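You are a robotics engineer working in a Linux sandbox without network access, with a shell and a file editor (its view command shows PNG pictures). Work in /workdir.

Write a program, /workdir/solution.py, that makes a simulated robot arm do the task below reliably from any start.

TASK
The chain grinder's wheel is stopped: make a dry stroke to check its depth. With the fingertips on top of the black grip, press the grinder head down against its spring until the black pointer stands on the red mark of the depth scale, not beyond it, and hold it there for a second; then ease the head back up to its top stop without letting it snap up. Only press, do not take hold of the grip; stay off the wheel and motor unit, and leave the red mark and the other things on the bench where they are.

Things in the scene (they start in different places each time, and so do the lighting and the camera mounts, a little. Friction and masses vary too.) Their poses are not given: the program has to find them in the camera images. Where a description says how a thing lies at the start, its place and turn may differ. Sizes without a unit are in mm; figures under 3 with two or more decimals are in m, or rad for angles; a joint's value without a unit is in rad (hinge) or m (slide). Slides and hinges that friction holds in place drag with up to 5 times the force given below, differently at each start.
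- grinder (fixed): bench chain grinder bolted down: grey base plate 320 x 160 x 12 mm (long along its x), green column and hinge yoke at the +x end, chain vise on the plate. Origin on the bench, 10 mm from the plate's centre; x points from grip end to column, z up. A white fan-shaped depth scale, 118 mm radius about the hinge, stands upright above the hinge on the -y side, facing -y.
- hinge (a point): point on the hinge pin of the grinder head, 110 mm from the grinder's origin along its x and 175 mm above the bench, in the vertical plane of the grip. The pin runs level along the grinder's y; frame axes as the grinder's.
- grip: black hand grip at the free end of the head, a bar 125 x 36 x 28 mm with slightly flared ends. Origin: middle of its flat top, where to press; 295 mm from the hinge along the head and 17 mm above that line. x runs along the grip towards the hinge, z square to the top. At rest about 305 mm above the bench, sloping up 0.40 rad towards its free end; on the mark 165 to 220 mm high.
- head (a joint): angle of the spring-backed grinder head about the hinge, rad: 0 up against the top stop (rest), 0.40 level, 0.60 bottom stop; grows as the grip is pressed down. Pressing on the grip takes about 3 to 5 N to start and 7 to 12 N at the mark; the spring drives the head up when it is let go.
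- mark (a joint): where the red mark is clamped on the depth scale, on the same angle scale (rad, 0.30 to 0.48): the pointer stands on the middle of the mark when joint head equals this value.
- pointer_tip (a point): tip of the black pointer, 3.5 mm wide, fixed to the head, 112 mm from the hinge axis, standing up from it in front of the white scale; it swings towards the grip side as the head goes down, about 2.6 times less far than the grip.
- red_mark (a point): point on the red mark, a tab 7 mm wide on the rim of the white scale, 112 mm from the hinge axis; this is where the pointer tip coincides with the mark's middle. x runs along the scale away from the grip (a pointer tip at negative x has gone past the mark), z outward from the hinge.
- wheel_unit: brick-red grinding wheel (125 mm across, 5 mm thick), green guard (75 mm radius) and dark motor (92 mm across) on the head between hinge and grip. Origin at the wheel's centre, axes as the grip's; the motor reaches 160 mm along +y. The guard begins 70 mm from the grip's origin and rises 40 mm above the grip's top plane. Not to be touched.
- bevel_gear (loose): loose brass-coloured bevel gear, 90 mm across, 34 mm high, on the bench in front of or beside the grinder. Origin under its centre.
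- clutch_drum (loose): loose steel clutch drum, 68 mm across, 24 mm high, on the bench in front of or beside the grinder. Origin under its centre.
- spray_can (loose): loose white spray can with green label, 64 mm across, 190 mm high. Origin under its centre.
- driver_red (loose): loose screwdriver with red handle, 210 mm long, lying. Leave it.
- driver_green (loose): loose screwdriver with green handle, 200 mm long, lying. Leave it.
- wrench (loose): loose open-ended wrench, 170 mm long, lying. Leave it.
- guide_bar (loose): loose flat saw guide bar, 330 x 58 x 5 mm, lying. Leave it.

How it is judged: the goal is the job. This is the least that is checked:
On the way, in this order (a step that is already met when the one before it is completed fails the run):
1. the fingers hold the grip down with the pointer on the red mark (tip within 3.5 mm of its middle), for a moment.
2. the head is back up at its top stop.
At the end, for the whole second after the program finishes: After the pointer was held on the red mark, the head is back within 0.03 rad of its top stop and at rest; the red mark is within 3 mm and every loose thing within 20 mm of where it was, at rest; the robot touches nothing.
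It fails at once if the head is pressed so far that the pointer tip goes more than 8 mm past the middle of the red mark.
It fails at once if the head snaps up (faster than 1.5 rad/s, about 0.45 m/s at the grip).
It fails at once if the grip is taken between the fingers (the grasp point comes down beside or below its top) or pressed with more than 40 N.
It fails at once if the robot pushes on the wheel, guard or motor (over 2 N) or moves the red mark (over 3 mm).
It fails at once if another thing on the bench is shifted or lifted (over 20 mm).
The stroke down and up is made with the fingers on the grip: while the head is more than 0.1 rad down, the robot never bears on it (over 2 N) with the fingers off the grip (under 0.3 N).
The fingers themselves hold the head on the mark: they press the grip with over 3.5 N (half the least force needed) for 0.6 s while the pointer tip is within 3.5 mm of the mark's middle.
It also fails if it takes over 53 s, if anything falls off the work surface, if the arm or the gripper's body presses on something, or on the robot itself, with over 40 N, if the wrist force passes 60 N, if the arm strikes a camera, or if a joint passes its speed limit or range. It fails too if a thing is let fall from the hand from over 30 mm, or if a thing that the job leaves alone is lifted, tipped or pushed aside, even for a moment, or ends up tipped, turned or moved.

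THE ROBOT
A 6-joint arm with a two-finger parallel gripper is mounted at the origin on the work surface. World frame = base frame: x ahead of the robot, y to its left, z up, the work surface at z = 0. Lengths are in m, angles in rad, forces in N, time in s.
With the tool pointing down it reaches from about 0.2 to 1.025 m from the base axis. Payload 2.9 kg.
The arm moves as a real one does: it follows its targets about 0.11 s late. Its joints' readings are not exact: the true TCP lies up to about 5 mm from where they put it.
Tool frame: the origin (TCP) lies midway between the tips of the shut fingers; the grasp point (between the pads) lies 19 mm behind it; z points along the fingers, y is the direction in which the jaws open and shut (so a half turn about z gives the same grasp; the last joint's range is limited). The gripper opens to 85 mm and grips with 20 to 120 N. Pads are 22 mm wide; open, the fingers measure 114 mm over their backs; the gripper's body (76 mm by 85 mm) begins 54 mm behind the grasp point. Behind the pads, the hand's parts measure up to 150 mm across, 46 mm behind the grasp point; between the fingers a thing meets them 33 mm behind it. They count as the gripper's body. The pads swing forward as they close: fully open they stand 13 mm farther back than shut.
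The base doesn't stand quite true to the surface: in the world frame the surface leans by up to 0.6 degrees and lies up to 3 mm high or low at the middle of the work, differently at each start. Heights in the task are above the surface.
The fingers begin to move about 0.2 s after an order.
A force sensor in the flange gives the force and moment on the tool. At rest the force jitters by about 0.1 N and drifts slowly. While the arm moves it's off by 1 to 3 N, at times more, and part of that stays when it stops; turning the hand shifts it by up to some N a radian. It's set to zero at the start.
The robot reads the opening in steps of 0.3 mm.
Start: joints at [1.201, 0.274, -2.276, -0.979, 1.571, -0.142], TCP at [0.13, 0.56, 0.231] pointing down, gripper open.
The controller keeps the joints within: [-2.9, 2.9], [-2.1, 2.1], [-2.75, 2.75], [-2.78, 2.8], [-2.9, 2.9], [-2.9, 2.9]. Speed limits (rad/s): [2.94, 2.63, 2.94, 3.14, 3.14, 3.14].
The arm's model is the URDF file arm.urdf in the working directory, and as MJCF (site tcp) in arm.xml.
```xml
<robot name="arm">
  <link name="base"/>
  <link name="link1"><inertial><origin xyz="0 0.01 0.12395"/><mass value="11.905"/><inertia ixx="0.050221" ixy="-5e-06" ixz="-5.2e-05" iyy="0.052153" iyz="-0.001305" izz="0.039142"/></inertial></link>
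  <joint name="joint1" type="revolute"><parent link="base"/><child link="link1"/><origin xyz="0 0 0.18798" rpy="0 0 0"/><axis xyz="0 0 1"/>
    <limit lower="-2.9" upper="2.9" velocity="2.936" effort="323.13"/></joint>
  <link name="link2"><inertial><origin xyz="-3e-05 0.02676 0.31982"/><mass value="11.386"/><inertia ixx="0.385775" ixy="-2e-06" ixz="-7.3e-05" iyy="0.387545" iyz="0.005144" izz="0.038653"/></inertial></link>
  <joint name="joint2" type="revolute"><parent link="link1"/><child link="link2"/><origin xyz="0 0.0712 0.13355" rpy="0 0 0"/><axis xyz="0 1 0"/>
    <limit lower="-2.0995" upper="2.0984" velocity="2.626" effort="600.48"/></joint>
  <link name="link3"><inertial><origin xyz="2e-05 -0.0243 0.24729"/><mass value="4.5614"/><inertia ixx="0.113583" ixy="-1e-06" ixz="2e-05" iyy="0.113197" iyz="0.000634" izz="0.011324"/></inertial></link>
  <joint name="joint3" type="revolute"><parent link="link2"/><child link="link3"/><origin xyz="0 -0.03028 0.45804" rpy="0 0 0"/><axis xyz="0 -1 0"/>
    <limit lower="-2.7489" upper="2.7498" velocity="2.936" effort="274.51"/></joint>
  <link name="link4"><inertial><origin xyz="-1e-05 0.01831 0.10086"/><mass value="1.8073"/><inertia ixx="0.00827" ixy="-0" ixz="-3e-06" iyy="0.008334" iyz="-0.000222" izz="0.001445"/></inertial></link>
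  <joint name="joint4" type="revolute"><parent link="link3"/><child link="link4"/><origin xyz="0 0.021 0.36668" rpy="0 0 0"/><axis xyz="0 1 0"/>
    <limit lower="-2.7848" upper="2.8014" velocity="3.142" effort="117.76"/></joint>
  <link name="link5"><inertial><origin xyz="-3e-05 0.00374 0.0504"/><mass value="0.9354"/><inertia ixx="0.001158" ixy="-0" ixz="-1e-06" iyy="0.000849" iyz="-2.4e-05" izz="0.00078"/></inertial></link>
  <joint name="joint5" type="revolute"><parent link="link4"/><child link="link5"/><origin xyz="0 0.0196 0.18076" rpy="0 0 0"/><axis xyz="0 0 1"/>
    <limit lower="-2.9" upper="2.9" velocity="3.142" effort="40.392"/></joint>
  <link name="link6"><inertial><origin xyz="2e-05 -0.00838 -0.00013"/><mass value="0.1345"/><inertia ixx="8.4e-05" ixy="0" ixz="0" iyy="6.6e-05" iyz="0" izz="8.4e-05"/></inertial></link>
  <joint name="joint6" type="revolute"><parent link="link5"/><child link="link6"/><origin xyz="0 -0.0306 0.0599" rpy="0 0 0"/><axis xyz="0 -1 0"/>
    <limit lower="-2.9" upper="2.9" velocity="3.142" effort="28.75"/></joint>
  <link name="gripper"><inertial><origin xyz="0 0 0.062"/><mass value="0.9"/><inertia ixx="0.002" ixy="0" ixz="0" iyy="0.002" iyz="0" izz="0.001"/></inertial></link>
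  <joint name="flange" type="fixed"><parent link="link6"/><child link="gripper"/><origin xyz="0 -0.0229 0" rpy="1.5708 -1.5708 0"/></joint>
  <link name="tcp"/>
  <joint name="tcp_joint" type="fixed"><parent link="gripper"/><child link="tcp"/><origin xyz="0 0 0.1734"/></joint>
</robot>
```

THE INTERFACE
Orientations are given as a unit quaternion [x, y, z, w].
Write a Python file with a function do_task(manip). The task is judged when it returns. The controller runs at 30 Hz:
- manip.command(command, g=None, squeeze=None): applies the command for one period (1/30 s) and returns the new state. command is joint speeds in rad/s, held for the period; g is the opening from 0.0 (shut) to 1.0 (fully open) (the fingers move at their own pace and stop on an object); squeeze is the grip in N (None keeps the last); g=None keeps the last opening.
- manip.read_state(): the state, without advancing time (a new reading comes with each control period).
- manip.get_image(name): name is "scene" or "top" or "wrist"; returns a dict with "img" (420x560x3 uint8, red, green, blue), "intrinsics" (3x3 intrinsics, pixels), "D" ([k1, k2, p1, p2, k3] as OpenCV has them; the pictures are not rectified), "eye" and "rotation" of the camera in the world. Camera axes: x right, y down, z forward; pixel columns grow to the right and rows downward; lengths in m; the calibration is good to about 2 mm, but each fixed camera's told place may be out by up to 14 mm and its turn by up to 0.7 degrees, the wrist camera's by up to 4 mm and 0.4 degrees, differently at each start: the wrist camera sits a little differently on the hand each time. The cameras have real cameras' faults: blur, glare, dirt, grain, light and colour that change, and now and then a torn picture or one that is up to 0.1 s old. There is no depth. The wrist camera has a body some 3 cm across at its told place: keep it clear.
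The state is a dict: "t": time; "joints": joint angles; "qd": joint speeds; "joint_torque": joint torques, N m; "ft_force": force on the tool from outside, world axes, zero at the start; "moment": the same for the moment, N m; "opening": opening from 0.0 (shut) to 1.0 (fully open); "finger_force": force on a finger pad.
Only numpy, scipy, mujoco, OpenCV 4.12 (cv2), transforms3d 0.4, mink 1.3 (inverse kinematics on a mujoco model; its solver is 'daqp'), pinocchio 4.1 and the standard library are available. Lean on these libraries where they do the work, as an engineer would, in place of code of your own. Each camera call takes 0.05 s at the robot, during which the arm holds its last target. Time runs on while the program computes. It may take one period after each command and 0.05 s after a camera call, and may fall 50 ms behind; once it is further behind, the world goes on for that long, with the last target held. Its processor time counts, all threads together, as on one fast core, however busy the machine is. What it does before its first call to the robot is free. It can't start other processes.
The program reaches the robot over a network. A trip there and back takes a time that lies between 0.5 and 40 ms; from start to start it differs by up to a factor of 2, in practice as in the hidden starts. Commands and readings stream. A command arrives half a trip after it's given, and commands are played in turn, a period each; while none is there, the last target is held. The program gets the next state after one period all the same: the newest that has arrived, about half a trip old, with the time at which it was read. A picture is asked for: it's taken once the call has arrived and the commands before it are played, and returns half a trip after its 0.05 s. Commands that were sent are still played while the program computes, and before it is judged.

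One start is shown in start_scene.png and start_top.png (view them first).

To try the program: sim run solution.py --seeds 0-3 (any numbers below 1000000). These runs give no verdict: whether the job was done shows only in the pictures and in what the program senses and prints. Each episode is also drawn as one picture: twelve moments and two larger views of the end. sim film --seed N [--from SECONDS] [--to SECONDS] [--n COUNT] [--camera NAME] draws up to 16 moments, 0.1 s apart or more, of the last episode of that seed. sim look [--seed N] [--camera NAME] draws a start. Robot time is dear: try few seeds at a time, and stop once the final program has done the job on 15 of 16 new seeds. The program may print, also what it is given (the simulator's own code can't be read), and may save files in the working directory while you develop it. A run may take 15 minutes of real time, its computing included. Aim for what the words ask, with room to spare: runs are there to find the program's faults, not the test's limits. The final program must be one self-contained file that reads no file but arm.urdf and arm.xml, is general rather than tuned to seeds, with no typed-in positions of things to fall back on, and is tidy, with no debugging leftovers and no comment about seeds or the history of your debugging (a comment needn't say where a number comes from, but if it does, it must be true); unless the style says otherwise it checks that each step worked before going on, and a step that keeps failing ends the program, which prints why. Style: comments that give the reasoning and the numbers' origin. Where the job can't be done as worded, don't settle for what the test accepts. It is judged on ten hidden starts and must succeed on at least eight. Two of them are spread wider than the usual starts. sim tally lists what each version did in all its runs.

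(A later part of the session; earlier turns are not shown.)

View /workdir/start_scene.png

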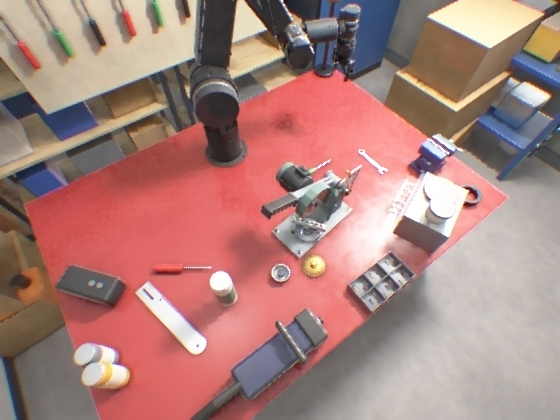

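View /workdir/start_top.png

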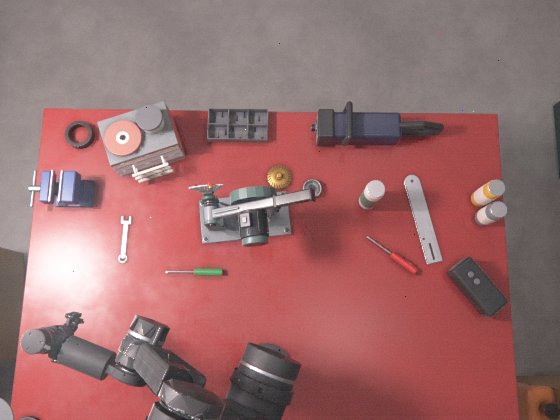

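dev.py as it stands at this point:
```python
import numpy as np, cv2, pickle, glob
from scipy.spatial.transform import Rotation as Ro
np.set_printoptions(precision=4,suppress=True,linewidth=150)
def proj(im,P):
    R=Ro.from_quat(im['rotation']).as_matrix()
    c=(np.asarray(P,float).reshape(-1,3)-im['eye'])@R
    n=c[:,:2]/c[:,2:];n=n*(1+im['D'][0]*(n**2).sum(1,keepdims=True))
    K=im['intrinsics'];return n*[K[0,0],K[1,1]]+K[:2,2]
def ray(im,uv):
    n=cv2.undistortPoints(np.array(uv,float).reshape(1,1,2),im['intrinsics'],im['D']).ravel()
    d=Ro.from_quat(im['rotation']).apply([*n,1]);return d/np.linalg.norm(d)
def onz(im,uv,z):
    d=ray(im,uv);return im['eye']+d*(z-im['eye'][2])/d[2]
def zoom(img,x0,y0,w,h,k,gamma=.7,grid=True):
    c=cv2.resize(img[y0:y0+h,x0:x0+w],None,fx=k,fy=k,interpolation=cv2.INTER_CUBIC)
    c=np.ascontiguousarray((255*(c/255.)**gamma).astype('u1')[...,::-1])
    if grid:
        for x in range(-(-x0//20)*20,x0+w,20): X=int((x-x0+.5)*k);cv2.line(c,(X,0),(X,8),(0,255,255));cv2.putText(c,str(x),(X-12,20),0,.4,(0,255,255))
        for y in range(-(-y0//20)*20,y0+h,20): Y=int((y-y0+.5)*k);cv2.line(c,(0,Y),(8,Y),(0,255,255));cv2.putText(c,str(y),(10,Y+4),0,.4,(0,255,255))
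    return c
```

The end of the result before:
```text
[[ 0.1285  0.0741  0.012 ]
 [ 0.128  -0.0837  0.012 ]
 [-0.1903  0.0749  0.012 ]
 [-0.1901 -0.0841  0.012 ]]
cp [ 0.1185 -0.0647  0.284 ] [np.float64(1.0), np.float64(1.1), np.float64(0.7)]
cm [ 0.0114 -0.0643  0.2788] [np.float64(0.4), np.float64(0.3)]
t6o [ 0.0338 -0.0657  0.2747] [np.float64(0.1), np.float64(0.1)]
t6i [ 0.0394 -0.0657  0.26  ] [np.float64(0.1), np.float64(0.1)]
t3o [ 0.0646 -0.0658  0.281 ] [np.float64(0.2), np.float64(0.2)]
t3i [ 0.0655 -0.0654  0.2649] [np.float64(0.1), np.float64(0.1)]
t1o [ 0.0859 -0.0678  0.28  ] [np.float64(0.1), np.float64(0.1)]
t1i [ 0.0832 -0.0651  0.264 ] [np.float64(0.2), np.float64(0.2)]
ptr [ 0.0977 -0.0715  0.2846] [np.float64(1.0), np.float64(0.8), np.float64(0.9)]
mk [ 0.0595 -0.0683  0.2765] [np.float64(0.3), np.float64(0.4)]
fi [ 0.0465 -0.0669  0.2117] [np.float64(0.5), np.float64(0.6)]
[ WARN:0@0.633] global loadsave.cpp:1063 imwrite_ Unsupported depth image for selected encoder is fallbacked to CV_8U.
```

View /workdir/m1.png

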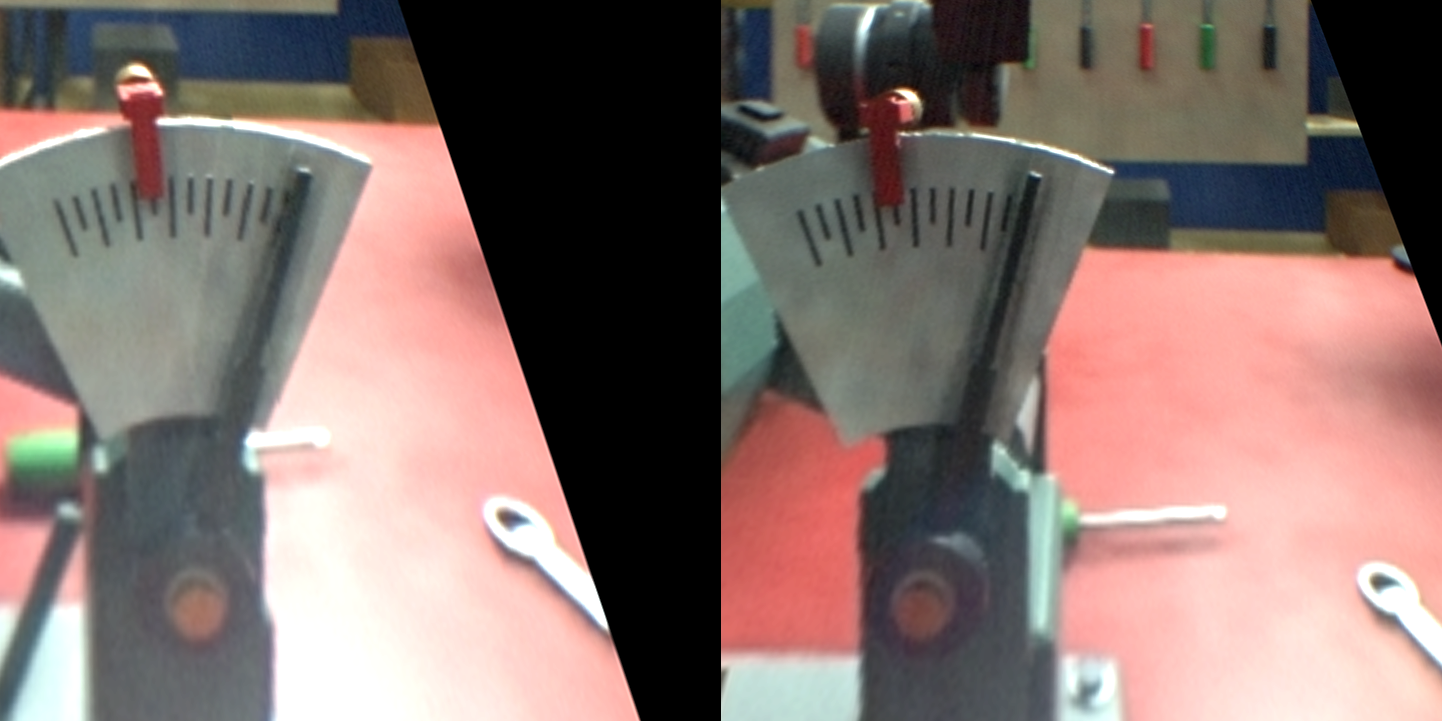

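```bash
cd /workdir; cat > probe2.py <<'E'
import numpy as np, pickle, time
def do_task(manip):
    out={n:[manip.get_image(n) for _ in range(3)] for n in ['scene','top']}
    f='data/p2_%d.pkl'%(time.time()*1000);print(f)
    pickle.dump(out,open(f,'wb'))
E
sim run probe2.py --seeds 3-12 | grep -E "seed|data"
cat > geo2.py <<'E'
from dev import *
o=pickle.load(open('data/p1.pkl','rb'))
G=Ro.from_euler('z',95,degrees=True).as_matrix();O=np.array([.545,.17,0])+G@[-.0405,-.0047,.001]
def H(p): return Ro.from_euler('y',.4).apply(np.array(p)+[-.295,0,.017])+[.11,.012,.175]
def S(a,r,y=-.061): a=np.array(a);r=r+0*a;return np.stack([.11+r*np.sin(.25-a),y+0*a,.175+r*np.cos(.25-a)],-1)
L=[np.array([[-.15,-.08,.012],[.17,-.08,.012],[.17,.08,.012],[-.15,.08,.012],[-.15,-.08,.012]]),
H([[-.0625,-.018,-.003],[.0625,-.018,-.003],[.0625,.018,-.003],[-.0625,.018,-.003],[-.0625,-.018,-.003]]),S(np.linspace(-.17,.77,12),.118),S([-.17,-.17],np.array([.042,.118])),S([.77,.77],np.array([.042,.118]))]
t=np.linspace(0.3,2.9,14)
for y in(-.017,-.047): L.append(H(np.stack([.145+.075*np.cos(t),y+0*t,-.035+.075*np.sin(t)],-1)))
t=np.linspace(0,6.3,20)
for y in(.02,.125): L.append(H(np.stack([.145+.046*np.cos(t),y+0*t,-.035+.046*np.sin(t)],-1)))
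T=[]
for v,x0,y0 in[(2,130,30),(3,130,0),(4,130,0),(5,150,0),(11,130,50),(12,130,0)]:
    c=zoom(o[v]['img'],x0,y0,230,270,3)
    for l in L:
        p=(proj(o[v],l@G.T+O)-[x0,y0]+.5)*3-.5
        cv2.polylines(c,[(p*16).astype('i4')],False,(0,255,0),1,cv2.LINE_AA,4)
    T.append(c)
cv2.imwrite('m1.png',np.vstack([np.hstack(T[:3]),np.hstack(T[3:])]))
E
python3 geo2.py
```

View /workdir/m1.png

```text
seed 3: ran (1.6 s)
    data/p2_1799188819604.pkl
seed 4: ran (1.6 s)
    data/p2_1799188819131.pkl
seed 5: ran (1.6 s)
    data/p2_1799188819410.pkl
seed 6: ran (1.6 s)
    data/p2_1799188819544.pkl
seed 7: ran (1.6 s)
    data/p2_1799188829869.pkl
seed 8: ran (1.6 s)
    data/p2_1799188829536.pkl
seed 9: ran (1.6 s)
    data/p2_1799188829652.pkl
seed 10: ran (1.6 s)
    data/p2_1799188831114.pkl
seed 11: ran (1.6 s)
    data/p2_1799188839812.pkl
seed 12: ran (1.6 s)
    data/p2_1799188838687.pkl
```

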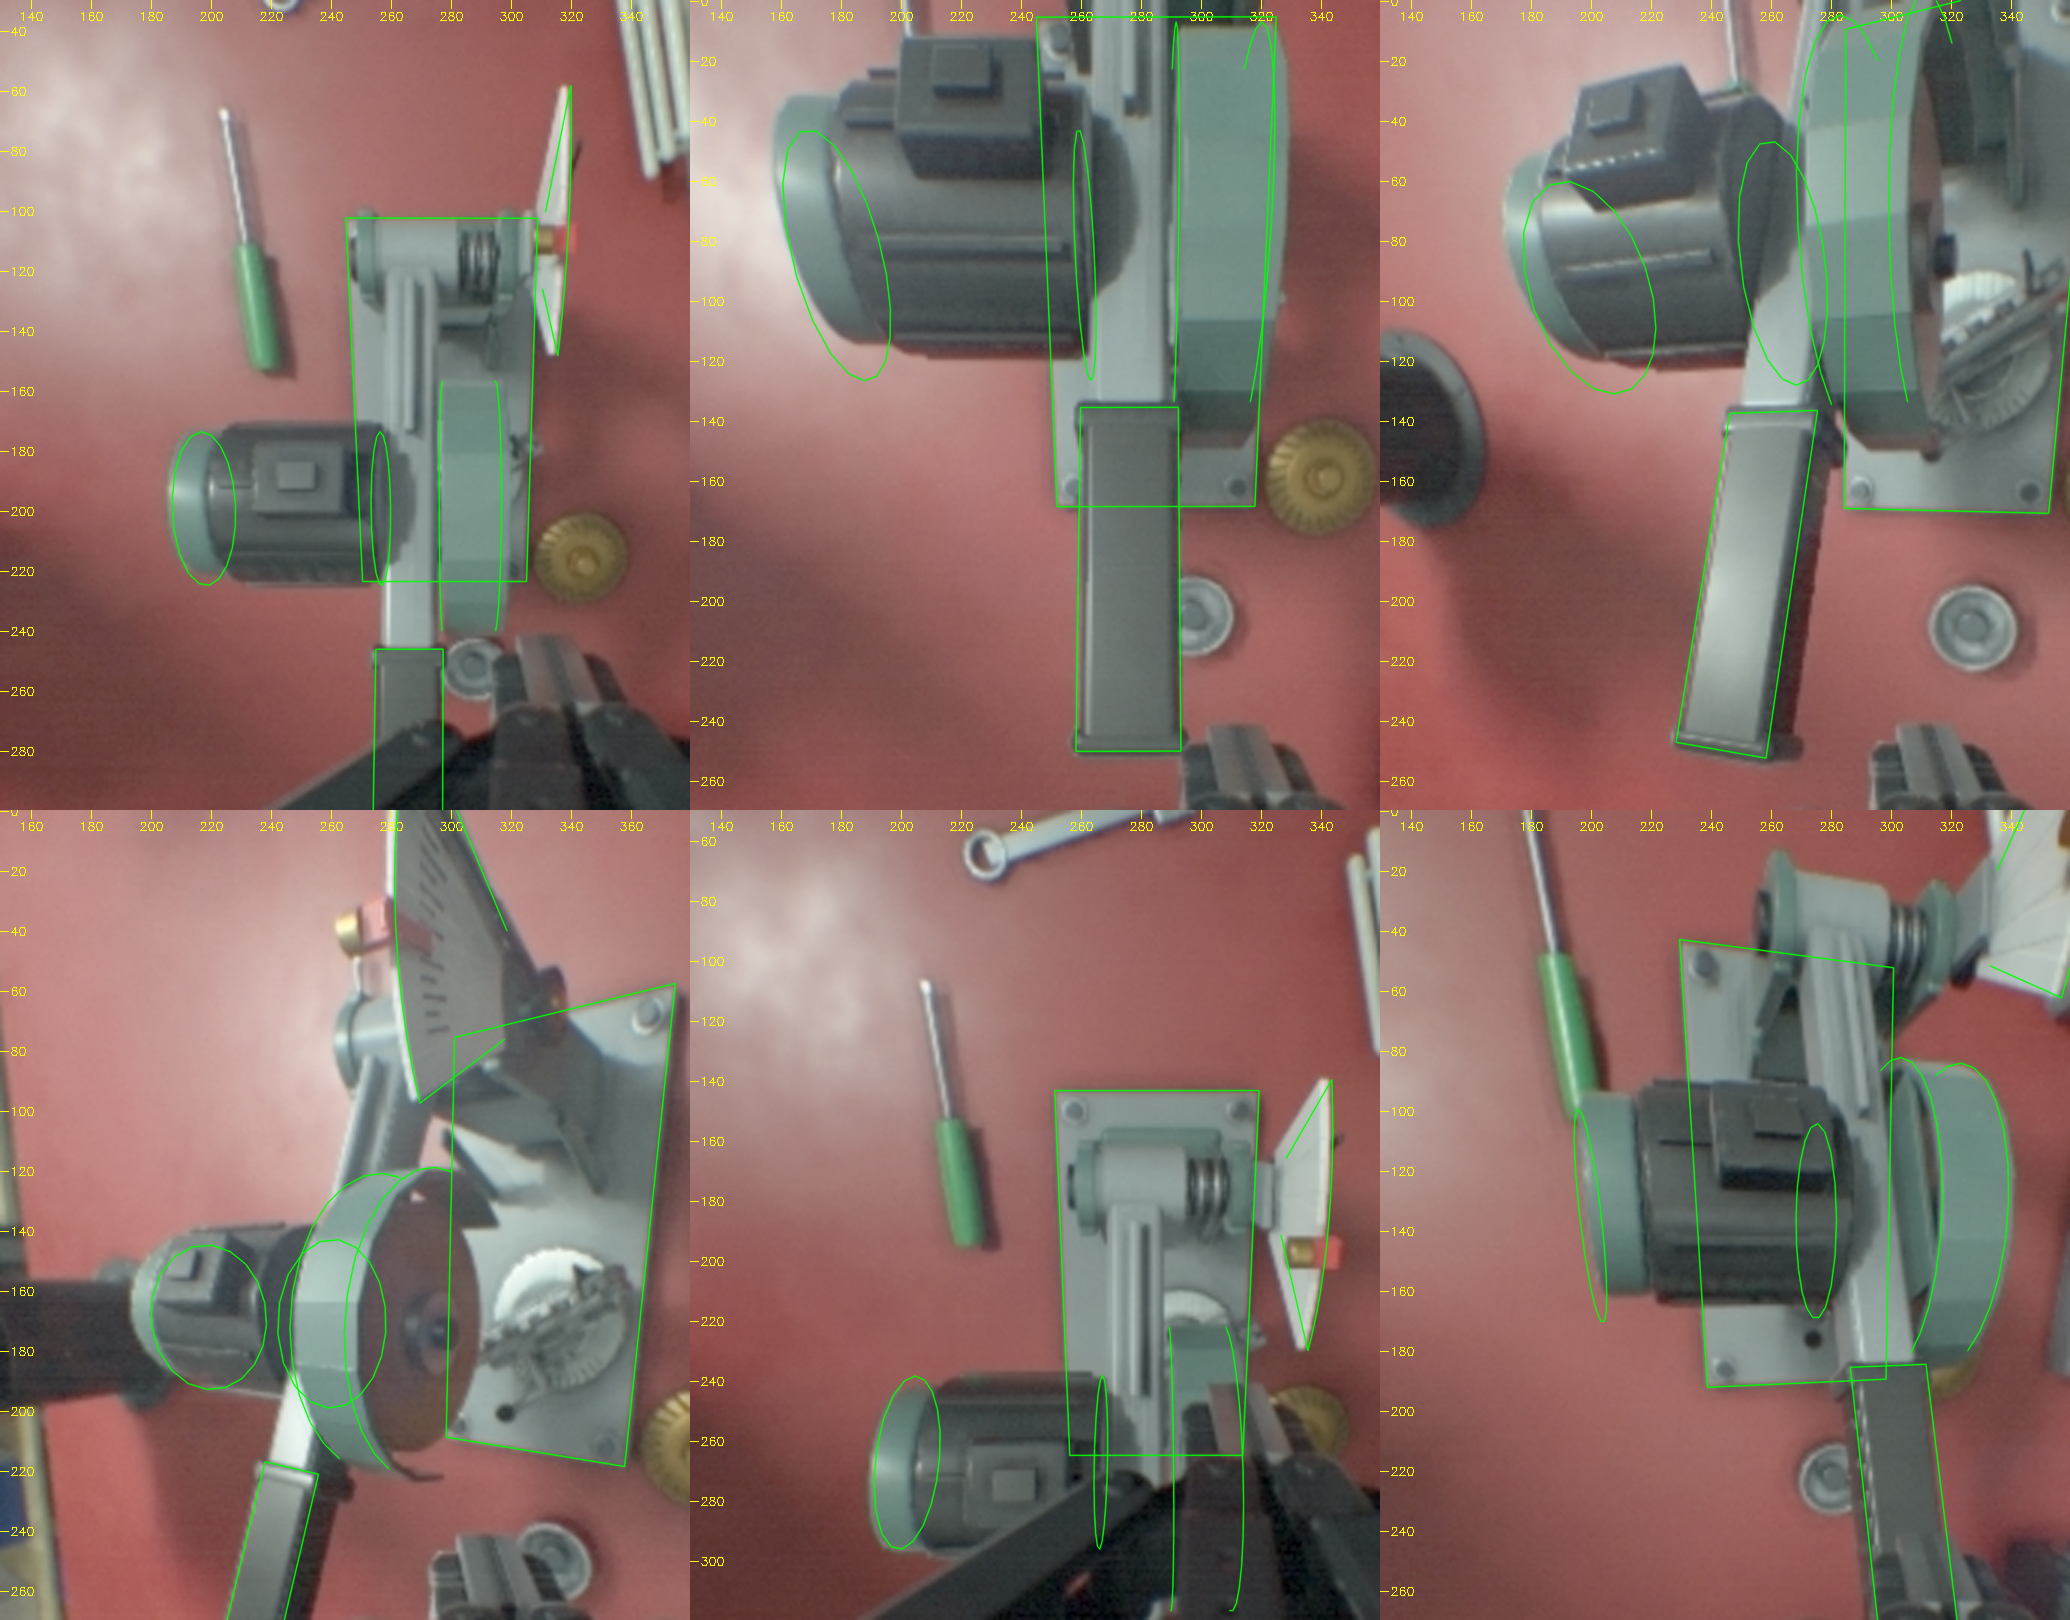

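```bash
cd /workdir; cat > solution.py <<'E'
"""Dry stroke of a chain grinder: press the head down to the red mark, hold, ease it up.

The wrist camera cannot see the scale's face while the fingers are on the grip, and in the
fixed cameras the pointer is one pixel wide. So the mark is read first, and the stroke is
then measured out by the arm:
  1. find the grinder roughly with the fixed cameras, then exactly with the wrist camera;
  2. read the mark's angle against the scale's own ticks;
  3. find the grip's top by touch, which cancels the arm's and the bench's height errors;
  4. swing the shut hand about the hinge by that angle, hold, and swing it back;
  5. read the scale again: the pointer must be back at zero and the mark unmoved.

Units are m, rad, N and s. Dimensions are from the task's description, except those called
"measured", which were taken from wrist camera pictures of the grinder.
"""
import itertools

import cv2
import mink
import mujoco
import numpy as np
from scipy.interpolate import CubicSpline
from scipy.optimize import minimize
from scipy.signal import find_peaks
from scipy.spatial.transform import Rotation, Slerp

DT = 1 / 30


class StepFailed(Exception):
    """A step did not work; the message says why."""


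def frame(position=(0, 0, 0), axis='z', angle=0.0):
    """4 x 4 pose at a position, turned about one axis."""
    pose = np.eye(4)
    pose[:3, :3] = Rotation.from_euler(axis, angle).as_matrix()
    pose[:3, 3] = position
    return pose


def transform(pose, points):
    return np.asarray(points) @ pose[:3, :3].T + pose[:3, 3]


def lattice(xs, ys, zs):
    return np.array(list(itertools.product(xs, ys, zs)), float)


# ---------------------------------------------------------------- the grinder, in its own frame

HINGE = np.array([0.110, 0.012, 0.175])   # y measured: the head is off the plate's centre line
GRIP_FROM_HINGE = (-0.295, 0.0, 0.017)
LEVEL = 0.40                              # head angle at which the head lies level
MARK_RANGE = (0.30, 0.48)
PLATE_X, PLATE_Y, PLATE_Z = (-0.150, 0.170), (-0.080, 0.080), 0.012
SCALE_RADIUS, POINTER_RADIUS = 0.118, 0.112
MARK_WIDTH, POINTER_WIDTH = 0.007, 0.0035
# Measured: the planes of the scale's face, the mark and the pointer; the pointer's lean at
# rest; the fan's ends and the ticks, as head angles.
SCALE_Y, MARK_Y, POINTER_Y = -0.061, -0.063, -0.066
POINTER_LEAN = 0.25
FAN_ENDS = (-0.17, 0.77)
TICKS = np.linspace(0.0, 0.60, 13)


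def grip_frame(head_angle):
    return frame(HINGE, 'y', LEVEL - head_angle) @ frame(GRIP_FROM_HINGE)


def scale_point(angle, radius, y=SCALE_Y):
    """The point over which the pointer stands at a head angle and a radius (broadcasts)."""
    lean, radius = np.broadcast_arrays(POINTER_LEAN - np.asarray(angle), radius)
    return np.stack([HINGE[0] + radius * np.sin(lean), np.full(lean.shape, y),
                     HINGE[2] + radius * np.cos(lean)], axis=-1)


def edge(*corners):
    """A polyline cut into pieces of about 8 mm: an array [piece, end, xyz]."""
    pieces = []
    for a, b in zip(corners, corners[1:]):
        points = np.linspace(a, b, 2 + int(np.linalg.norm(np.subtract(b, a)) / 0.008))
        pieces.extend(zip(points, points[1:]))
    return np.array(pieces)


# The grip's edges are rounded: seen from above, its outline lies 3 mm (measured) below its top.
GRIP_EDGES = transform(grip_frame(0), edge(*[
    (0.0625 * sx, 0.018 * sy, -0.003) for sx, sy in [(-1, -1), (1, -1), (1, 1), (-1, 1), (-1, -1)]]))
PLATE_EDGES = edge(*[
    (PLATE_X[i], PLATE_Y[j], PLATE_Z) for i, j in [(0, 0), (1, 0), (1, 1), (0, 1), (0, 0)]])
FAN_EDGES = edge(scale_point(FAN_ENDS[0], 0.045),
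                 *scale_point(np.linspace(*FAN_ENDS, 15), SCALE_RADIUS),
                 scale_point(FAN_ENDS[1], 0.045))


def colour_model():
    """Groups of (look, weight, points): what the fixed cameras should see, and where.

    The places of guard and motor on the head are measured. The plate and the bare bench
    around it weigh most, as they fix the pose; the rest tells the two ends apart.
    """
    def on_head(xs, ys, zs):
        return transform(grip_frame(0), lattice(xs, ys, zs))

    def plate_rim(grow):
        xs, ys = np.add(PLATE_X, (-grow, grow)), np.add(PLATE_Y, (-grow, grow))
        return np.vstack([lattice(np.linspace(*xs, 9), ys, [PLATE_Z]),
                          lattice(xs, np.linspace(*ys, 6)[1:-1], [PLATE_Z])])

    along_grip = np.linspace(-0.05, 0.05, 5)
    return [('bench', -2.0, plate_rim(-0.015)),
            ('bench', 2.0, plate_rim(0.020)),
            ('bench', -1.0, on_head(along_grip, [0], [-0.01])),                       # grip
            ('bench', 1.0, on_head(along_grip[:3], [-0.045, 0.045], [-0.01])),        # beside it
            ('bench', -1.0, on_head([0.12, 0.145, 0.17], [0.06, 0.11], [-0.02])),     # motor
            ('green', 1.0, on_head([0.11, 0.13, 0.15, 0.17], [-0.032], [0.035]))]     # guard


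# ---------------------------------------------------------------- seeing

class Picture:
    """A still view from one camera. The median of three frames drops a torn one and some grain."""

    def __init__(self, manip, name):
        shots = [manip.get_image(name) for _ in range(3)]
        self.rgb = np.median([shot['img'] for shot in shots], axis=0).astype(np.float32)
        self.intrinsics, self.eye = np.array(shots[1]['intrinsics']), np.array(shots[1]['eye'])
        self.axes = Rotation.from_quat(shots[1]['rotation']).as_matrix()
        self.rgb = cv2.undistort(self.rgb, self.intrinsics, np.array(shots[1]['D']))

    def project(self, points):
        rays = (points - self.eye) @ (self.axes @ self.intrinsics.T)
        return (rays[..., :2] / np.maximum(rays[..., 2:], 1e-3)).astype(np.float32)

    def sample(self, layer, points):
        """Values of an image layer under a two-dimensional array of world points."""
        return cv2.remap(layer, self.project(points), None, cv2.INTER_LINEAR)

    def blurred(self, sigma):
        return cv2.GaussianBlur(self.rgb, (0, 0), sigma)

    def redness(self, sigma):
        """Red against green, as a ratio so that shadows drop out; the 20 calms black pixels."""
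        red, green, _ = cv2.split(self.blurred(sigma))
        return (red - green) / (red + green + 20)

    def darkness(self, sigma):
        """Logarithmic, so that a difference is a contrast, whatever the exposure."""
        return -np.log(self.blurred(sigma).mean(axis=2) + 10)

    def gradients(self, sigma):
        """Contrast per blur width along x and y, for each of the three colours."""
        layer = np.log(self.blurred(sigma) + 20)
        return [cv2.Sobel(layer, cv2.CV_32F, dx, 1 - dx, scale=sigma / 8) for dx in (1, 0)]

    def edge_score(self, gradients, poses, edges):
        """For each pose, how well the model's edges lie along edges in the picture (1 at best)."""
        ends = self.project(np.array([transform(pose, edges.reshape(-1, 3)) for pose in poses]))
        first, second = ends[:, 0::2], ends[:, 1::2]
        tangent = second - first
        tangent /= np.linalg.norm(tangent, axis=-1, keepdims=True) + 1e-6
        tx, ty = tangent[..., :1], tangent[..., 1:]
        gx, gy = (cv2.remap(g, (first + second) / 2, None, cv2.INTER_LINEAR) for g in gradients)
        across = np.linalg.norm(gx * ty - gy * tx, axis=-1)
        along = np.linalg.norm(gx * tx + gy * ty, axis=-1)
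        # Saturating, so that a few glaring edges cannot outvote many faint ones.
        return ((across - along) / (across + along + 0.06)).mean(axis=1)


def maximise(score, start, steps):
    """Local maximum near start, found to 2 % of the steps. Returns its place and score."""
    simplex = np.vstack([np.zeros(len(steps)), np.eye(len(steps))])
    best = minimize(lambda u: -score(start + u * steps), simplex[0], method='Nelder-Mead',
                    options={'initial_simplex': simplex, 'xatol': 0.02, 'maxfev': 250})
    return start + best.x * steps, -best.fun


def search_bench(pictures):
    """The grinder's likeliest poses, best first: the colour model tried at every place and turn."""
    cell, margin = 0.008, 35   # the margin, in cells, holds the model's 0.25 m radius
    xs = np.arange(0.25 - margin * cell, 0.85 + margin * cell, cell)   # the bench within reach
    ys = np.arange(-0.50 - margin * cell, 0.50 + margin * cell, cell)
    floor = np.stack(np.meshgrid(xs, ys, [0.0], indexing='ij'), axis=-1)[:, :, 0]
    # The bench is red, faintly so even under glare; the grinder is grey, black or green.
    reds = [picture.redness(1.0) for picture in pictures]
    looks = {'bench': [np.clip((red - 0.02) / 0.10, 0, 1) for red in reds],
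             'green': [np.clip(-red / 0.08, 0, 1) for red in reds]}
    turns = np.radians(np.arange(0, 360, 5))
    nx, ny = len(xs) - 2 * margin, len(ys) - 2 * margin
    votes = np.zeros((len(turns), nx, ny), np.float32)
    plans = {}   # each look as a map of the bench at a given height, averaged over the cameras
    for look, weight, points in colour_model():
        for x, y, z in points:
            key = (look, round(z, 2))
            if key not in plans:
                plans[key] = np.mean([picture.sample(layer, floor + (0, 0, z))
                                      for picture, layer in zip(pictures, looks[look])], axis=0)
            plan = plans[key] * (weight / len(points))
            for vote, offset in zip(votes, complex(x, y) * np.exp(1j * turns) / cell):
                i, j = margin + round(offset.real), margin + round(offset.imag)
                vote += plan[i:i + nx, j:j + ny]
    poses = []
    for _ in range(3):
        k, i, j = np.unravel_index(votes.argmax(), votes.shape)
        poses.append(frame((xs[i + margin], ys[j + margin], 0), 'z', turns[k]))
        # Strike out what the wrist camera's search around this pose covers anyway.
        near = np.cos(turns - turns[k]) > np.cos(0.2)
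        votes[near, max(i - 5, 0):i + 6, max(j - 5, 0):j + 6] = -np.inf
    return poses


def fit_edges(picture, pose, edges, reach, steps):
    """Shift and turn a pose until the edges match the picture. Returns the pose and its score.

    A grid of (x, y, z, yaw) corrections, +-reach in the given steps, is tried on a blurred
    picture, and the best is polished on a sharp one. A step of 0 holds that coordinate.
    """
    free = np.flatnonzero(steps)
    reach, steps = np.array(reach)[free], np.array(steps)[free]

    def corrected(changes):
        full = np.zeros((len(changes), 4))
        full[:, free] = changes
        moves = np.tile(np.eye(4), (len(changes), 1, 1))
        moves[:, :3, :3] = Rotation.from_euler('z', full[:, 3:]).as_matrix()
        moves[:, :3, 3] = full[:, :3]
        return pose @ moves

    grid = np.array(list(itertools.product(*[np.arange(-r, r + s / 2, s)
                                             for r, s in zip(reach, steps)])))
    start = grid[picture.edge_score(picture.gradients(2.0), corrected(grid), edges).argmax()]
    sharp = picture.gradients(1.0)
    change, score = maximise(lambda c: picture.edge_score(sharp, corrected([c]), edges)[0],
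                             start, steps)
    return corrected([change])[0], score


def stripe_angle(picture, layer, pose, y, radii, span, width, least_contrast):
    """Head angle of the middle of the strongest radial stripe of about this width, or None."""
    step = 0.001
    angles = np.arange(*span, step)
    points = transform(pose, scale_point(angles[:, None], np.linspace(*radii, 12), y))
    expected = width / np.mean(radii) / step
    # The middle is taken between the two flanks at half height, which blur does not shift.
    peaks, shape = find_peaks(picture.sample(layer, points).mean(axis=1), wlen=4 * expected,
                              prominence=least_contrast, width=(0.6 * expected, 1.9 * expected))
    if not len(peaks):
        return None
    best = shape['prominences'].argmax()
    return span[0] + step * (shape['left_ips'][best] + shape['right_ips'][best]) / 2


def read_scale(picture, grinder):
    """The angles of (pointer, mark) in a picture of the scale's face, with the head up."""
    # The fan's outline settles which tick is which ...
    pose, outline = fit_edges(picture, grinder, FAN_EDGES,
                              (0.016, 0.008, 0.016, 0), (0.002, 0.004, 0.002, 0))
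    # ... and the ticks, dark against the gaps beside them, then fix the scale exactly.
    # All cover the radii 95 to 103 mm (measured); the pointer hides or shades the first two.
    darkness = picture.darkness(0.7)
    ticks, left, right = (scale_point(TICKS[2:, None] + aside, np.linspace(0.095, 0.103, 9))
                          for aside in (0, -0.02, 0.02))

    def tick_contrast(shift):
        moved = pose @ frame((shift[0], 0, 0))
        on, a, b = (picture.sample(darkness, transform(moved, p)).mean(axis=1)
                    for p in (ticks, left, right))
        # The ticks that the mark covers or borders are the outliers at both ends.
        return np.sort(on - (a + b) / 2)[2:-2].mean()

    shift, contrast = maximise(tick_contrast, np.zeros(1), np.array([0.0005]))
    if outline < 0.3 or contrast < 0.02 or abs(shift[0]) > 0.002:   # ticks are 5 mm apart
        raise StepFailed(f'scale not made out (outline {outline:.2f}, ticks {contrast:.2f})')
    pose = pose @ frame((shift[0], 0, 0))
    # The mark's tab reaches in to radius 100 mm (measured). The pointer is read inside the ticks.
    mark = stripe_angle(picture, picture.redness(0.7), pose, MARK_Y, (0.104, 0.114),
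                        (0.15, 0.63), MARK_WIDTH, 0.04)
    pointer = stripe_angle(picture, darkness, pose, POINTER_Y, (0.070, 0.086),
                           (-0.13, 0.25), POINTER_WIDTH, 0.08)
    if mark is None or not MARK_RANGE[0] - 0.03 < mark < MARK_RANGE[1] + 0.03:
        raise StepFailed('no red mark where the scale should have it')
    if pointer is None:
        raise StepFailed('no pointer near the start of the scale')
    return np.array([pointer, mark])


# ---------------------------------------------------------------- moving

# Fingers down, jaws across the grinder, the wrist camera on the side of the hinge.
HAND_DOWN = frame(axis='x', angle=np.pi)


def ease(duration):
    """Minimum-jerk progress from 0 to 1, a value per period. Its top speed is 1.875 / duration."""
    u = np.linspace(0, 1, int(duration / DT) + 2)[1:]
    return u ** 3 * (10 - 15 * u + 6 * u * u)


class Arm:
    """Turns tool poses into joint speeds, and keeps track of the controller's joint target."""

    def __init__(self, manip):
        model = mujoco.MjModel.from_xml_path('arm.xml')
        self.configuration = mink.Configuration(model)
        self.limits = [mink.ConfigurationLimit(model)]
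        self.task = mink.FrameTask('tcp', 'site', position_cost=1.0, orientation_cost=0.3)
        self.manip = manip
        self.state = manip.read_state()
        self.target = np.array(self.state['joints'], float)
        self.camera = transform(np.linalg.inv(self.pose()), manip.get_image('wrist')['eye'])

    def forward(self, joints):
        self.configuration.update(np.array(joints))
        return self.configuration.get_transform_frame_to_world('tcp', 'site').as_matrix()

    def inverse(self, pose, near):
        self.configuration.update(near)
        self.task.set_target(mink.SE3.from_matrix(pose))
        for _ in range(30):
            if np.linalg.norm(self.task.compute_error(self.configuration)) < 1e-5:
                return self.configuration.q.copy()
            step = mink.solve_ik(self.configuration, [self.task], 1.0, 'daqp', 1e-6,
                                 limits=self.limits)
            self.configuration.integrate_inplace(step, 1.0)
        raise StepFailed(f'the hand cannot reach {pose[:3, 3].round(3)}')

    def pose(self):
        """The tool's pose by the joints' readings."""
        return self.forward(self.state['joints'])

    def force(self):
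        return np.array(self.state['ft_force'])

    def step(self, joints):
        """One period towards a joint target. The fingers stay shut, so they can take hold of nothing."""
        self.state = self.manip.command((joints - self.target) / DT, g=0.0)
        self.target = joints

    def step_to(self, pose):
        self.step(self.inverse(pose, self.target))

    def rest(self, duration):
        """Stand still. Returns the mean force over the later half of the time."""
        forces = []
        for _ in range(round(duration / DT)):
            self.step(self.target)
            forces.append(self.force())
        return np.mean(forces[len(forces) // 2:], axis=0)

    def move(self, goal, speed=0.45):
        """Straight move through free space. It is planned whole, so a goal out of reach moves nothing."""
        start = self.forward(self.target)
        turn = Slerp([0, 1], Rotation.from_matrix([start[:3, :3], goal[:3, :3]]))
        knots = np.linspace(0, 1, 13)
        joints = [self.target]
        for u in knots[1:]:
            pose = (1 - u) * start + u * goal
            pose[:3, :3] = turn(u).as_matrix()
            joints.append(self.inverse(pose, joints[-1]))
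        path = CubicSpline(knots, joints)
        # No joint goes faster than 1.5 rad/s, a little over half the lowest limit.
        least = max(np.linalg.norm((goal - start)[:3, 3]) / speed, np.abs(path(knots, 1)).max() / 1.5)
        before = self.force()
        for u in ease(max(0.6, 1.875 * least)):
            self.step(path(u))
            if np.linalg.norm(self.force() - before) > 20:   # moving and turning give a few N
                for back in ease(1.0):
                    self.step(path(u - back * min(u, 0.3)))
                raise StepFailed('the hand met something on its way')

    def look(self, view):
        """Put the wrist camera at a frame's origin, the fingers along its -z, and take a picture."""
        self.move(view @ HAND_DOWN @ frame(-self.camera))
        self.rest(0.5)   # the arm is 0.11 s late, a picture up to 0.1 s, and it has to settle
        return Picture(self.manip, 'wrist')


# ---------------------------------------------------------------- the job

TRAVEL_HEIGHT = 0.45   # of the fingertips: 0.12 above the grinder's highest point, the grip's end
HOVER = 0.022          # gap over the grip before and after the stroke, twice the error in its height
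# Wrist camera places in front of the scale, and the hand's lean towards it. Each is about in
# line with the mark, against parallax, and keeps the hand 60 mm off the grinder and above the
# tallest loose thing. They differ, so that glare or dirt on the lens cannot spoil them all.
SCALE_VIEWS = [((0.090, -0.215, 0.375), 0.60), ((0.105, -0.205, 0.350), 0.62),
               ((0.070, -0.235, 0.365), 0.70), ((0.095, -0.190, 0.365), 0.42),
               ((0.075, -0.185, 0.380), 0.35)]
# The fingertips' way in and out of those views: high enough to pass over the guard and the scale.
SCALE_GATE = frame((0.0, -0.140, 0.400), 'x', 0.30) @ HAND_DOWN


def locate_grinder(arm):
    guesses = search_bench([Picture(arm.manip, name) for name in ('top', 'scene')])
    raised = arm.pose()
    raised[2, 3] = TRAVEL_HEIGHT
    arm.move(raised)
    edges = np.vstack([PLATE_EDGES, GRIP_EDGES, FAN_EDGES])
    for guess in guesses:
        # From here plate, grip and fan are all in view, none of them behind the fingers.
        picture = arm.look(guess @ frame((-0.13, -0.01, 0.60)))
        # The fixed cameras' errors, 14 mm and 0.7 degrees at 1.9 m, add up to nearly 40 mm.
        grinder, score = fit_edges(picture, guess, edges,
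                                   (0.04, 0.04, 0, 0.18), (0.005, 0.005, 0.003, 0.03))
        print(f'grinder at {grinder[:3, 3].round(3)}, turned '
              f'{np.arctan2(grinder[1, 0], grinder[0, 0]):.2f} rad, match {score:.2f}')
        if score > 0.3 and abs(grinder[2, 3]) < 0.02:
            return grinder
    raise StepFailed('the grinder was not found')


def inspect_scale(arm, grinder):
    """The angles of (pointer, mark): the mean of the first two views that agree."""
    arm.move(grinder @ SCALE_GATE)
    readings = []
    try:
        for place, lean in SCALE_VIEWS:
            try:
                reading = read_scale(arm.look(grinder @ frame(place, 'x', lean)), grinder)
            except StepFailed as why:
                print(f'view of the scale passed over: {why}')
                continue
            for earlier in readings:
                # The mark within 1 mm; the pointer, which is only a check, within 2 mm.
                if np.all(np.abs(reading - earlier) * POINTER_RADIUS < (0.002, 0.001)):
                    return (reading + earlier) / 2
            readings.append(reading)
    finally:
        arm.move(grinder @ SCALE_GATE)
    raise StepFailed(f'no two readings of the scale agree: {np.round(readings, 3).tolist()}')


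def hand_on_grip(grinder, head_angle, gap=0.0):
    """Tool pose square to the grip's top. Turning with the head, the fingertips neither slide
    nor roll on the grip, and the hand keeps its distance from guard and motor."""
    return grinder @ grip_frame(head_angle) @ frame((0, 0, gap)) @ HAND_DOWN


def sight_grip(arm, grinder):
    """Correct the pose from close above the grip, where the arm errs as it will in the stroke."""
    for along in (0.0, -0.015, 0.010):
        picture = arm.look(grinder @ grip_frame(0) @ frame((along, 0, 0.21)))
        pose, score = fit_edges(picture, grinder, GRIP_EDGES,
                                (0.012, 0.012, 0, 0), (0.002, 0.002, 0.002, 0))
        if score > 0.35 and np.linalg.norm((pose - grinder)[:3, 3]) < 0.015:
            return pose
    raise StepFailed('the grip is not where the grinder should have it')


def touch_grip(arm, grinder):
    """Lower the fingertips onto the grip. Returns the pose corrected by the touch, and the
    force that the sensor shows with the hand free."""
    normal = (grinder @ grip_frame(0))[:3, 2]
    arm.move(hand_on_grip(grinder, 0, HOVER), speed=0.15)
    free = arm.rest(0.6)
    if arm.state['opening'] > 0.05:
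        raise StepFailed('the fingers did not shut')
    felt = []
    # At 10 mm/s a reading comes every third of a millimetre. The head takes 3 N or more to
    # start, so at 2 N it is still on its top stop; five readings in a row rule out a jolt.
    for gap in np.arange(HOVER, -HOVER, -0.010 * DT):
        arm.step_to(hand_on_grip(grinder, 0, gap))
        felt = felt + [arm.pose()] if (arm.force() - free) @ normal > 2.0 else []
        if len(felt) == 5:
            error = (felt[0] - hand_on_grip(grinder, 0))[:3, 3] @ normal
            print(f'grip felt {1000 * error:+.1f} mm from where it was seen')
            return frame(error * normal) @ grinder, free
    arm.move(hand_on_grip(grinder, 0, HOVER), speed=0.05)
    raise StepFailed('the fingers did not feel the grip')


class Stroke:
    """The head's swing under the fingertips, from the moment they touch the grip."""

    def __init__(self, arm, grinder, free):
        self.arm, self.grinder, self.free = arm, grinder, free
        self.ordered = self.angle_under(arm.forward(arm.target))

    def angle_under(self, hand):
        """The head angle at which the grip's top meets the fingertips of this tool pose."""
        x, _, z = transform(np.linalg.inv(self.grinder), hand[:3, 3]) - HINGE
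        return LEVEL - np.arctan2(z, -x) + np.arcsin(GRIP_FROM_HINGE[2] / np.hypot(x, z))

    def step(self, angle):
        """One period towards a head angle. Returns the angle reached and the force on the grip."""
        self.arm.step_to(hand_on_grip(self.grinder, angle))
        self.ordered = angle
        hand = self.arm.pose()
        return self.angle_under(hand), (self.free - self.arm.force()) @ hand[:3, 2]

    def swing(self, goal):
        """Angles for a swing at no more than 0.25 rad/s, a sixth of what counts as snapping up."""
        sweep = goal - self.ordered
        return self.ordered + sweep * ease(max(0.6, 1.875 * abs(sweep) / 0.25))

    def press_and_hold(self, mark):
        # Friction leaves the arm some mm off its target, either way. So the swing ends
        # 0.02 rad (6 mm at the grip) short, and the rest is crept by the joints' readings.
        for angle in self.swing(mark - 0.02):
            self.step(angle)
            if np.linalg.norm(self.arm.force() - self.free) > 28:   # 12 N expected, 40 N allowed
                raise StepFailed('the head is blocked')
        held = []
        for _ in range(round(6.0 / DT)):
            short = mark - self.angle_under(self.arm.pose())
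            creep = np.clip(2.0 * short, -0.03, 0.03) if abs(short) > 0.002 else 0.0
            angle, force = self.step(self.ordered + creep * DT)
            # On the mark: within 0.005 rad (0.6 mm at the pointer), and bearing the spring.
            held = held + [(angle, force)] if abs(mark - angle) < 0.005 and force > 3.5 else []
            if len(held) * DT >= 1.3:   # the second asked for, with some to spare
                print('held at {:.3f} rad with {:.1f} N'.format(*np.mean(held, axis=0)))
                return
        raise StepFailed(f'the head was not held on the mark ({angle:.3f} rad, {force:.1f} N)')

    def ease_up(self):
        """Back along the same arc. The swing slows down to meet the top stop, then lifts off."""
        for angle in self.swing(-0.015):
            self.step(angle)
        self.arm.move(hand_on_grip(self.grinder, 0, HOVER), speed=0.05)


def make_stroke(arm, grinder, mark):
    stroke = Stroke(arm, *touch_grip(arm, sight_grip(arm, grinder)))
    try:
        stroke.press_and_hold(mark)
    finally:   # whatever went wrong, the head is never let go of while it is down
        stroke.ease_up()
        arm.move(hand_on_grip(grinder, 0, 0.11))   # clear of the guard, which rises 40 mm


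def check_depth(arm):
    grinder = locate_grinder(arm)
    pointer, mark = inspect_scale(arm, grinder)
    print(f'before: pointer at {pointer:.3f} rad, mark at {mark:.3f} rad')
    if abs(pointer) > 0.025:   # half a tick: this also shows that the ticks were counted right
        raise StepFailed('the pointer does not stand at zero')
    try:
        make_stroke(arm, grinder, mark)
    except StepFailed as why:
        if arm.state['t'] > 30:   # a stroke takes up to 22 s of the 53 s allowed
            raise
        print(f'trying the stroke again: {why}')
        make_stroke(arm, grinder, mark)
    if arm.state['t'] > 42:       # reading the scale takes up to 10 s
        print('stroke made, but no time is left to check the scale')
        return
    pointer_after, mark_after = inspect_scale(arm, grinder)
    print(f'after: pointer at {pointer_after:.3f} rad, mark at {mark_after:.3f} rad')
    if abs(pointer_after - pointer) > 0.02:
        raise StepFailed('the head is not back at its top stop')
    if abs(mark_after - mark) > 0.02:
        raise StepFailed('the red mark has moved')
    print('done')


def do_task(manip):
    cv2.setNumThreads(1)   # all threads' time counts, so more of them gain nothing
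    arm = Arm(manip)
    try:
        check_depth(arm)
    except StepFailed as why:
        print(f'stopped: {why}')
    arm.rest(0.3)
E
cat > t_coarse.py <<'E'
from dev import *
import solution as S,time
class Fake:
    def __init__(s,l): s.l=l;s.i=0
    def get_image(s,n): s.i+=1;return s.l[(s.i-1)%len(s.l)]
def pic(l): return S.Picture(Fake(l if isinstance(l,list) else [l]),'')
ALL=np.vstack([S.PLATE_EDGES,S.GRIP_EDGES,S.FAN_EDGES])
def draw(p,pose,E,w=170,k=2):
    uv=p.project(S.transform(pose,E));c=(uv.reshape(-1,2).min(0)+uv.reshape(-1,2).max(0))/2
    x0,y0=int(np.clip(c[0]-w/2,0,560-w)),int(np.clip(c[1]-w/2,0,420-w))
    im=zoom(p.rgb.astype('u1'),x0,y0,w,w,k,grid=False)
    for a in uv[::2]: cv2.polylines(im,[(((a-[x0,y0]+.5)*k-.5)*16).astype('i4')],False,(0,255,0),1,cv2.LINE_AA,4)
    return im
if __name__=='__main__':
    T=[]
    for f in sorted(glob.glob('data/p[02]_*')):
        o=pickle.load(open(f,'rb'));P=[pic(o[n]) for n in('top','scene')]
        t=time.process_time();g=S.search_bench(P);print(round(time.process_time()-t,2),[(a[:2,3].round(3).tolist(),round(np.degrees(np.arctan2(a[1,0],a[0,0])))) for a in g])
        T.append(np.hstack([draw(p,g[0],ALL,140) for p in P]))
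    cv2.imwrite('m1.png',np.vstack([np.hstack(T[i:i+3]) for i in range(0,12,3)]))
    o=pickle.load(open('data/p1.pkl','rb'))
    g=S.search_bench([pic(o[0]),pic(o[1])])[0];t=time.process_time()
    g,s=S.fit_edges(pic(o[2]),g,ALL,(0.04, 0.04, 0, 0.18), (0.005, 0.005, 0.003, 0.03));print(g,s,time.process_time()-t)
    for v in(5,6,7,8,9):
        try: t=time.process_time();print(v,S.read_scale(pic(o[v]),g),time.process_time()-t)
        except S.StepFailed as e: print(v,e)
    print(S.fit_edges(pic(o[3]),g,S.GRIP_EDGES,(0.012, 0.012, 0, 0), (0.002, 0.002, 0.002, 0)))
E
python3 t_coarse.py
```

View /workdir/m1.png

```text
0.09 [([0.49, -0.02], 60), ([0.482, -0.028], 75), ([0.482, -0.052], 45)]
0.1 [([0.554, 0.156], 95), ([0.562, 0.108], 90), ([0.578, 0.156], 80)]
0.08 [([0.514, 0.148], 60), ([0.514, 0.132], 45), ([0.522, 0.156], 75)]
0.08 [([0.498, 0.204], 70), ([0.506, 0.18], 55), ([0.474, 0.14], 75)]
0.08 [([0.53, 0.02], 70), ([0.578, 0.004], 55), ([0.546, 0.068], 75)]
0.12 [([0.554, 0.148], 65), ([0.554, 0.148], 45), ([0.57, 0.196], 70)]
0.12 [([0.458, 0.292], 90), ([0.49, 0.292], 75), ([0.45, 0.34], 95)]
0.11 [([0.53, 0.044], 90), ([0.562, 0.036], 75), ([0.562, 0.02], 45)]
0.11 [([0.594, 0.076], 65), ([0.594, 0.052], 50), ([0.618, 0.004], -25)]
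0.07 [([0.586, 0.06], 80), ([0.562, 0.076], 95), ([0.626, 0.052], 65)]
0.09 [([0.474, 0.308], 70), ([0.498, 0.284], 55), ([0.466, 0.348], 85)]
0.1 [([0.506, 0.188], 60), ([0.53, 0.172], 45), ([0.538, 0.188], 80)]
[[-0.097  -0.9953  0.      0.5508]
 [ 0.9953 -0.097   0.      0.1291]
 [ 0.      0.      1.     -0.0043]
 [ 0.      0.      0.      1.    ]] 0.3118802011013031 0.5042321539999994
5 scale not made out (outline 0.42, ticks 0.05)
6 [0.006 0.356] 0.10190340800000008
7 [0.0066 0.3559] 0.09991005000000008
8 [0.0092 0.3562] 0.10352240500000054
9 [0.0134 0.3569] 0.09627998199999954
(array([[-0.097 , -0.9953,  0.    ,  0.5516],
       [ 0.9953, -0.097 ,  0.    ,  0.1312],
       [ 0.    ,  0.    ,  1.    ,  0.0015],
       [ 0.    ,  0.    ,  0.    ,  1.    ]]), np.float64(0.5198630690574646))
```

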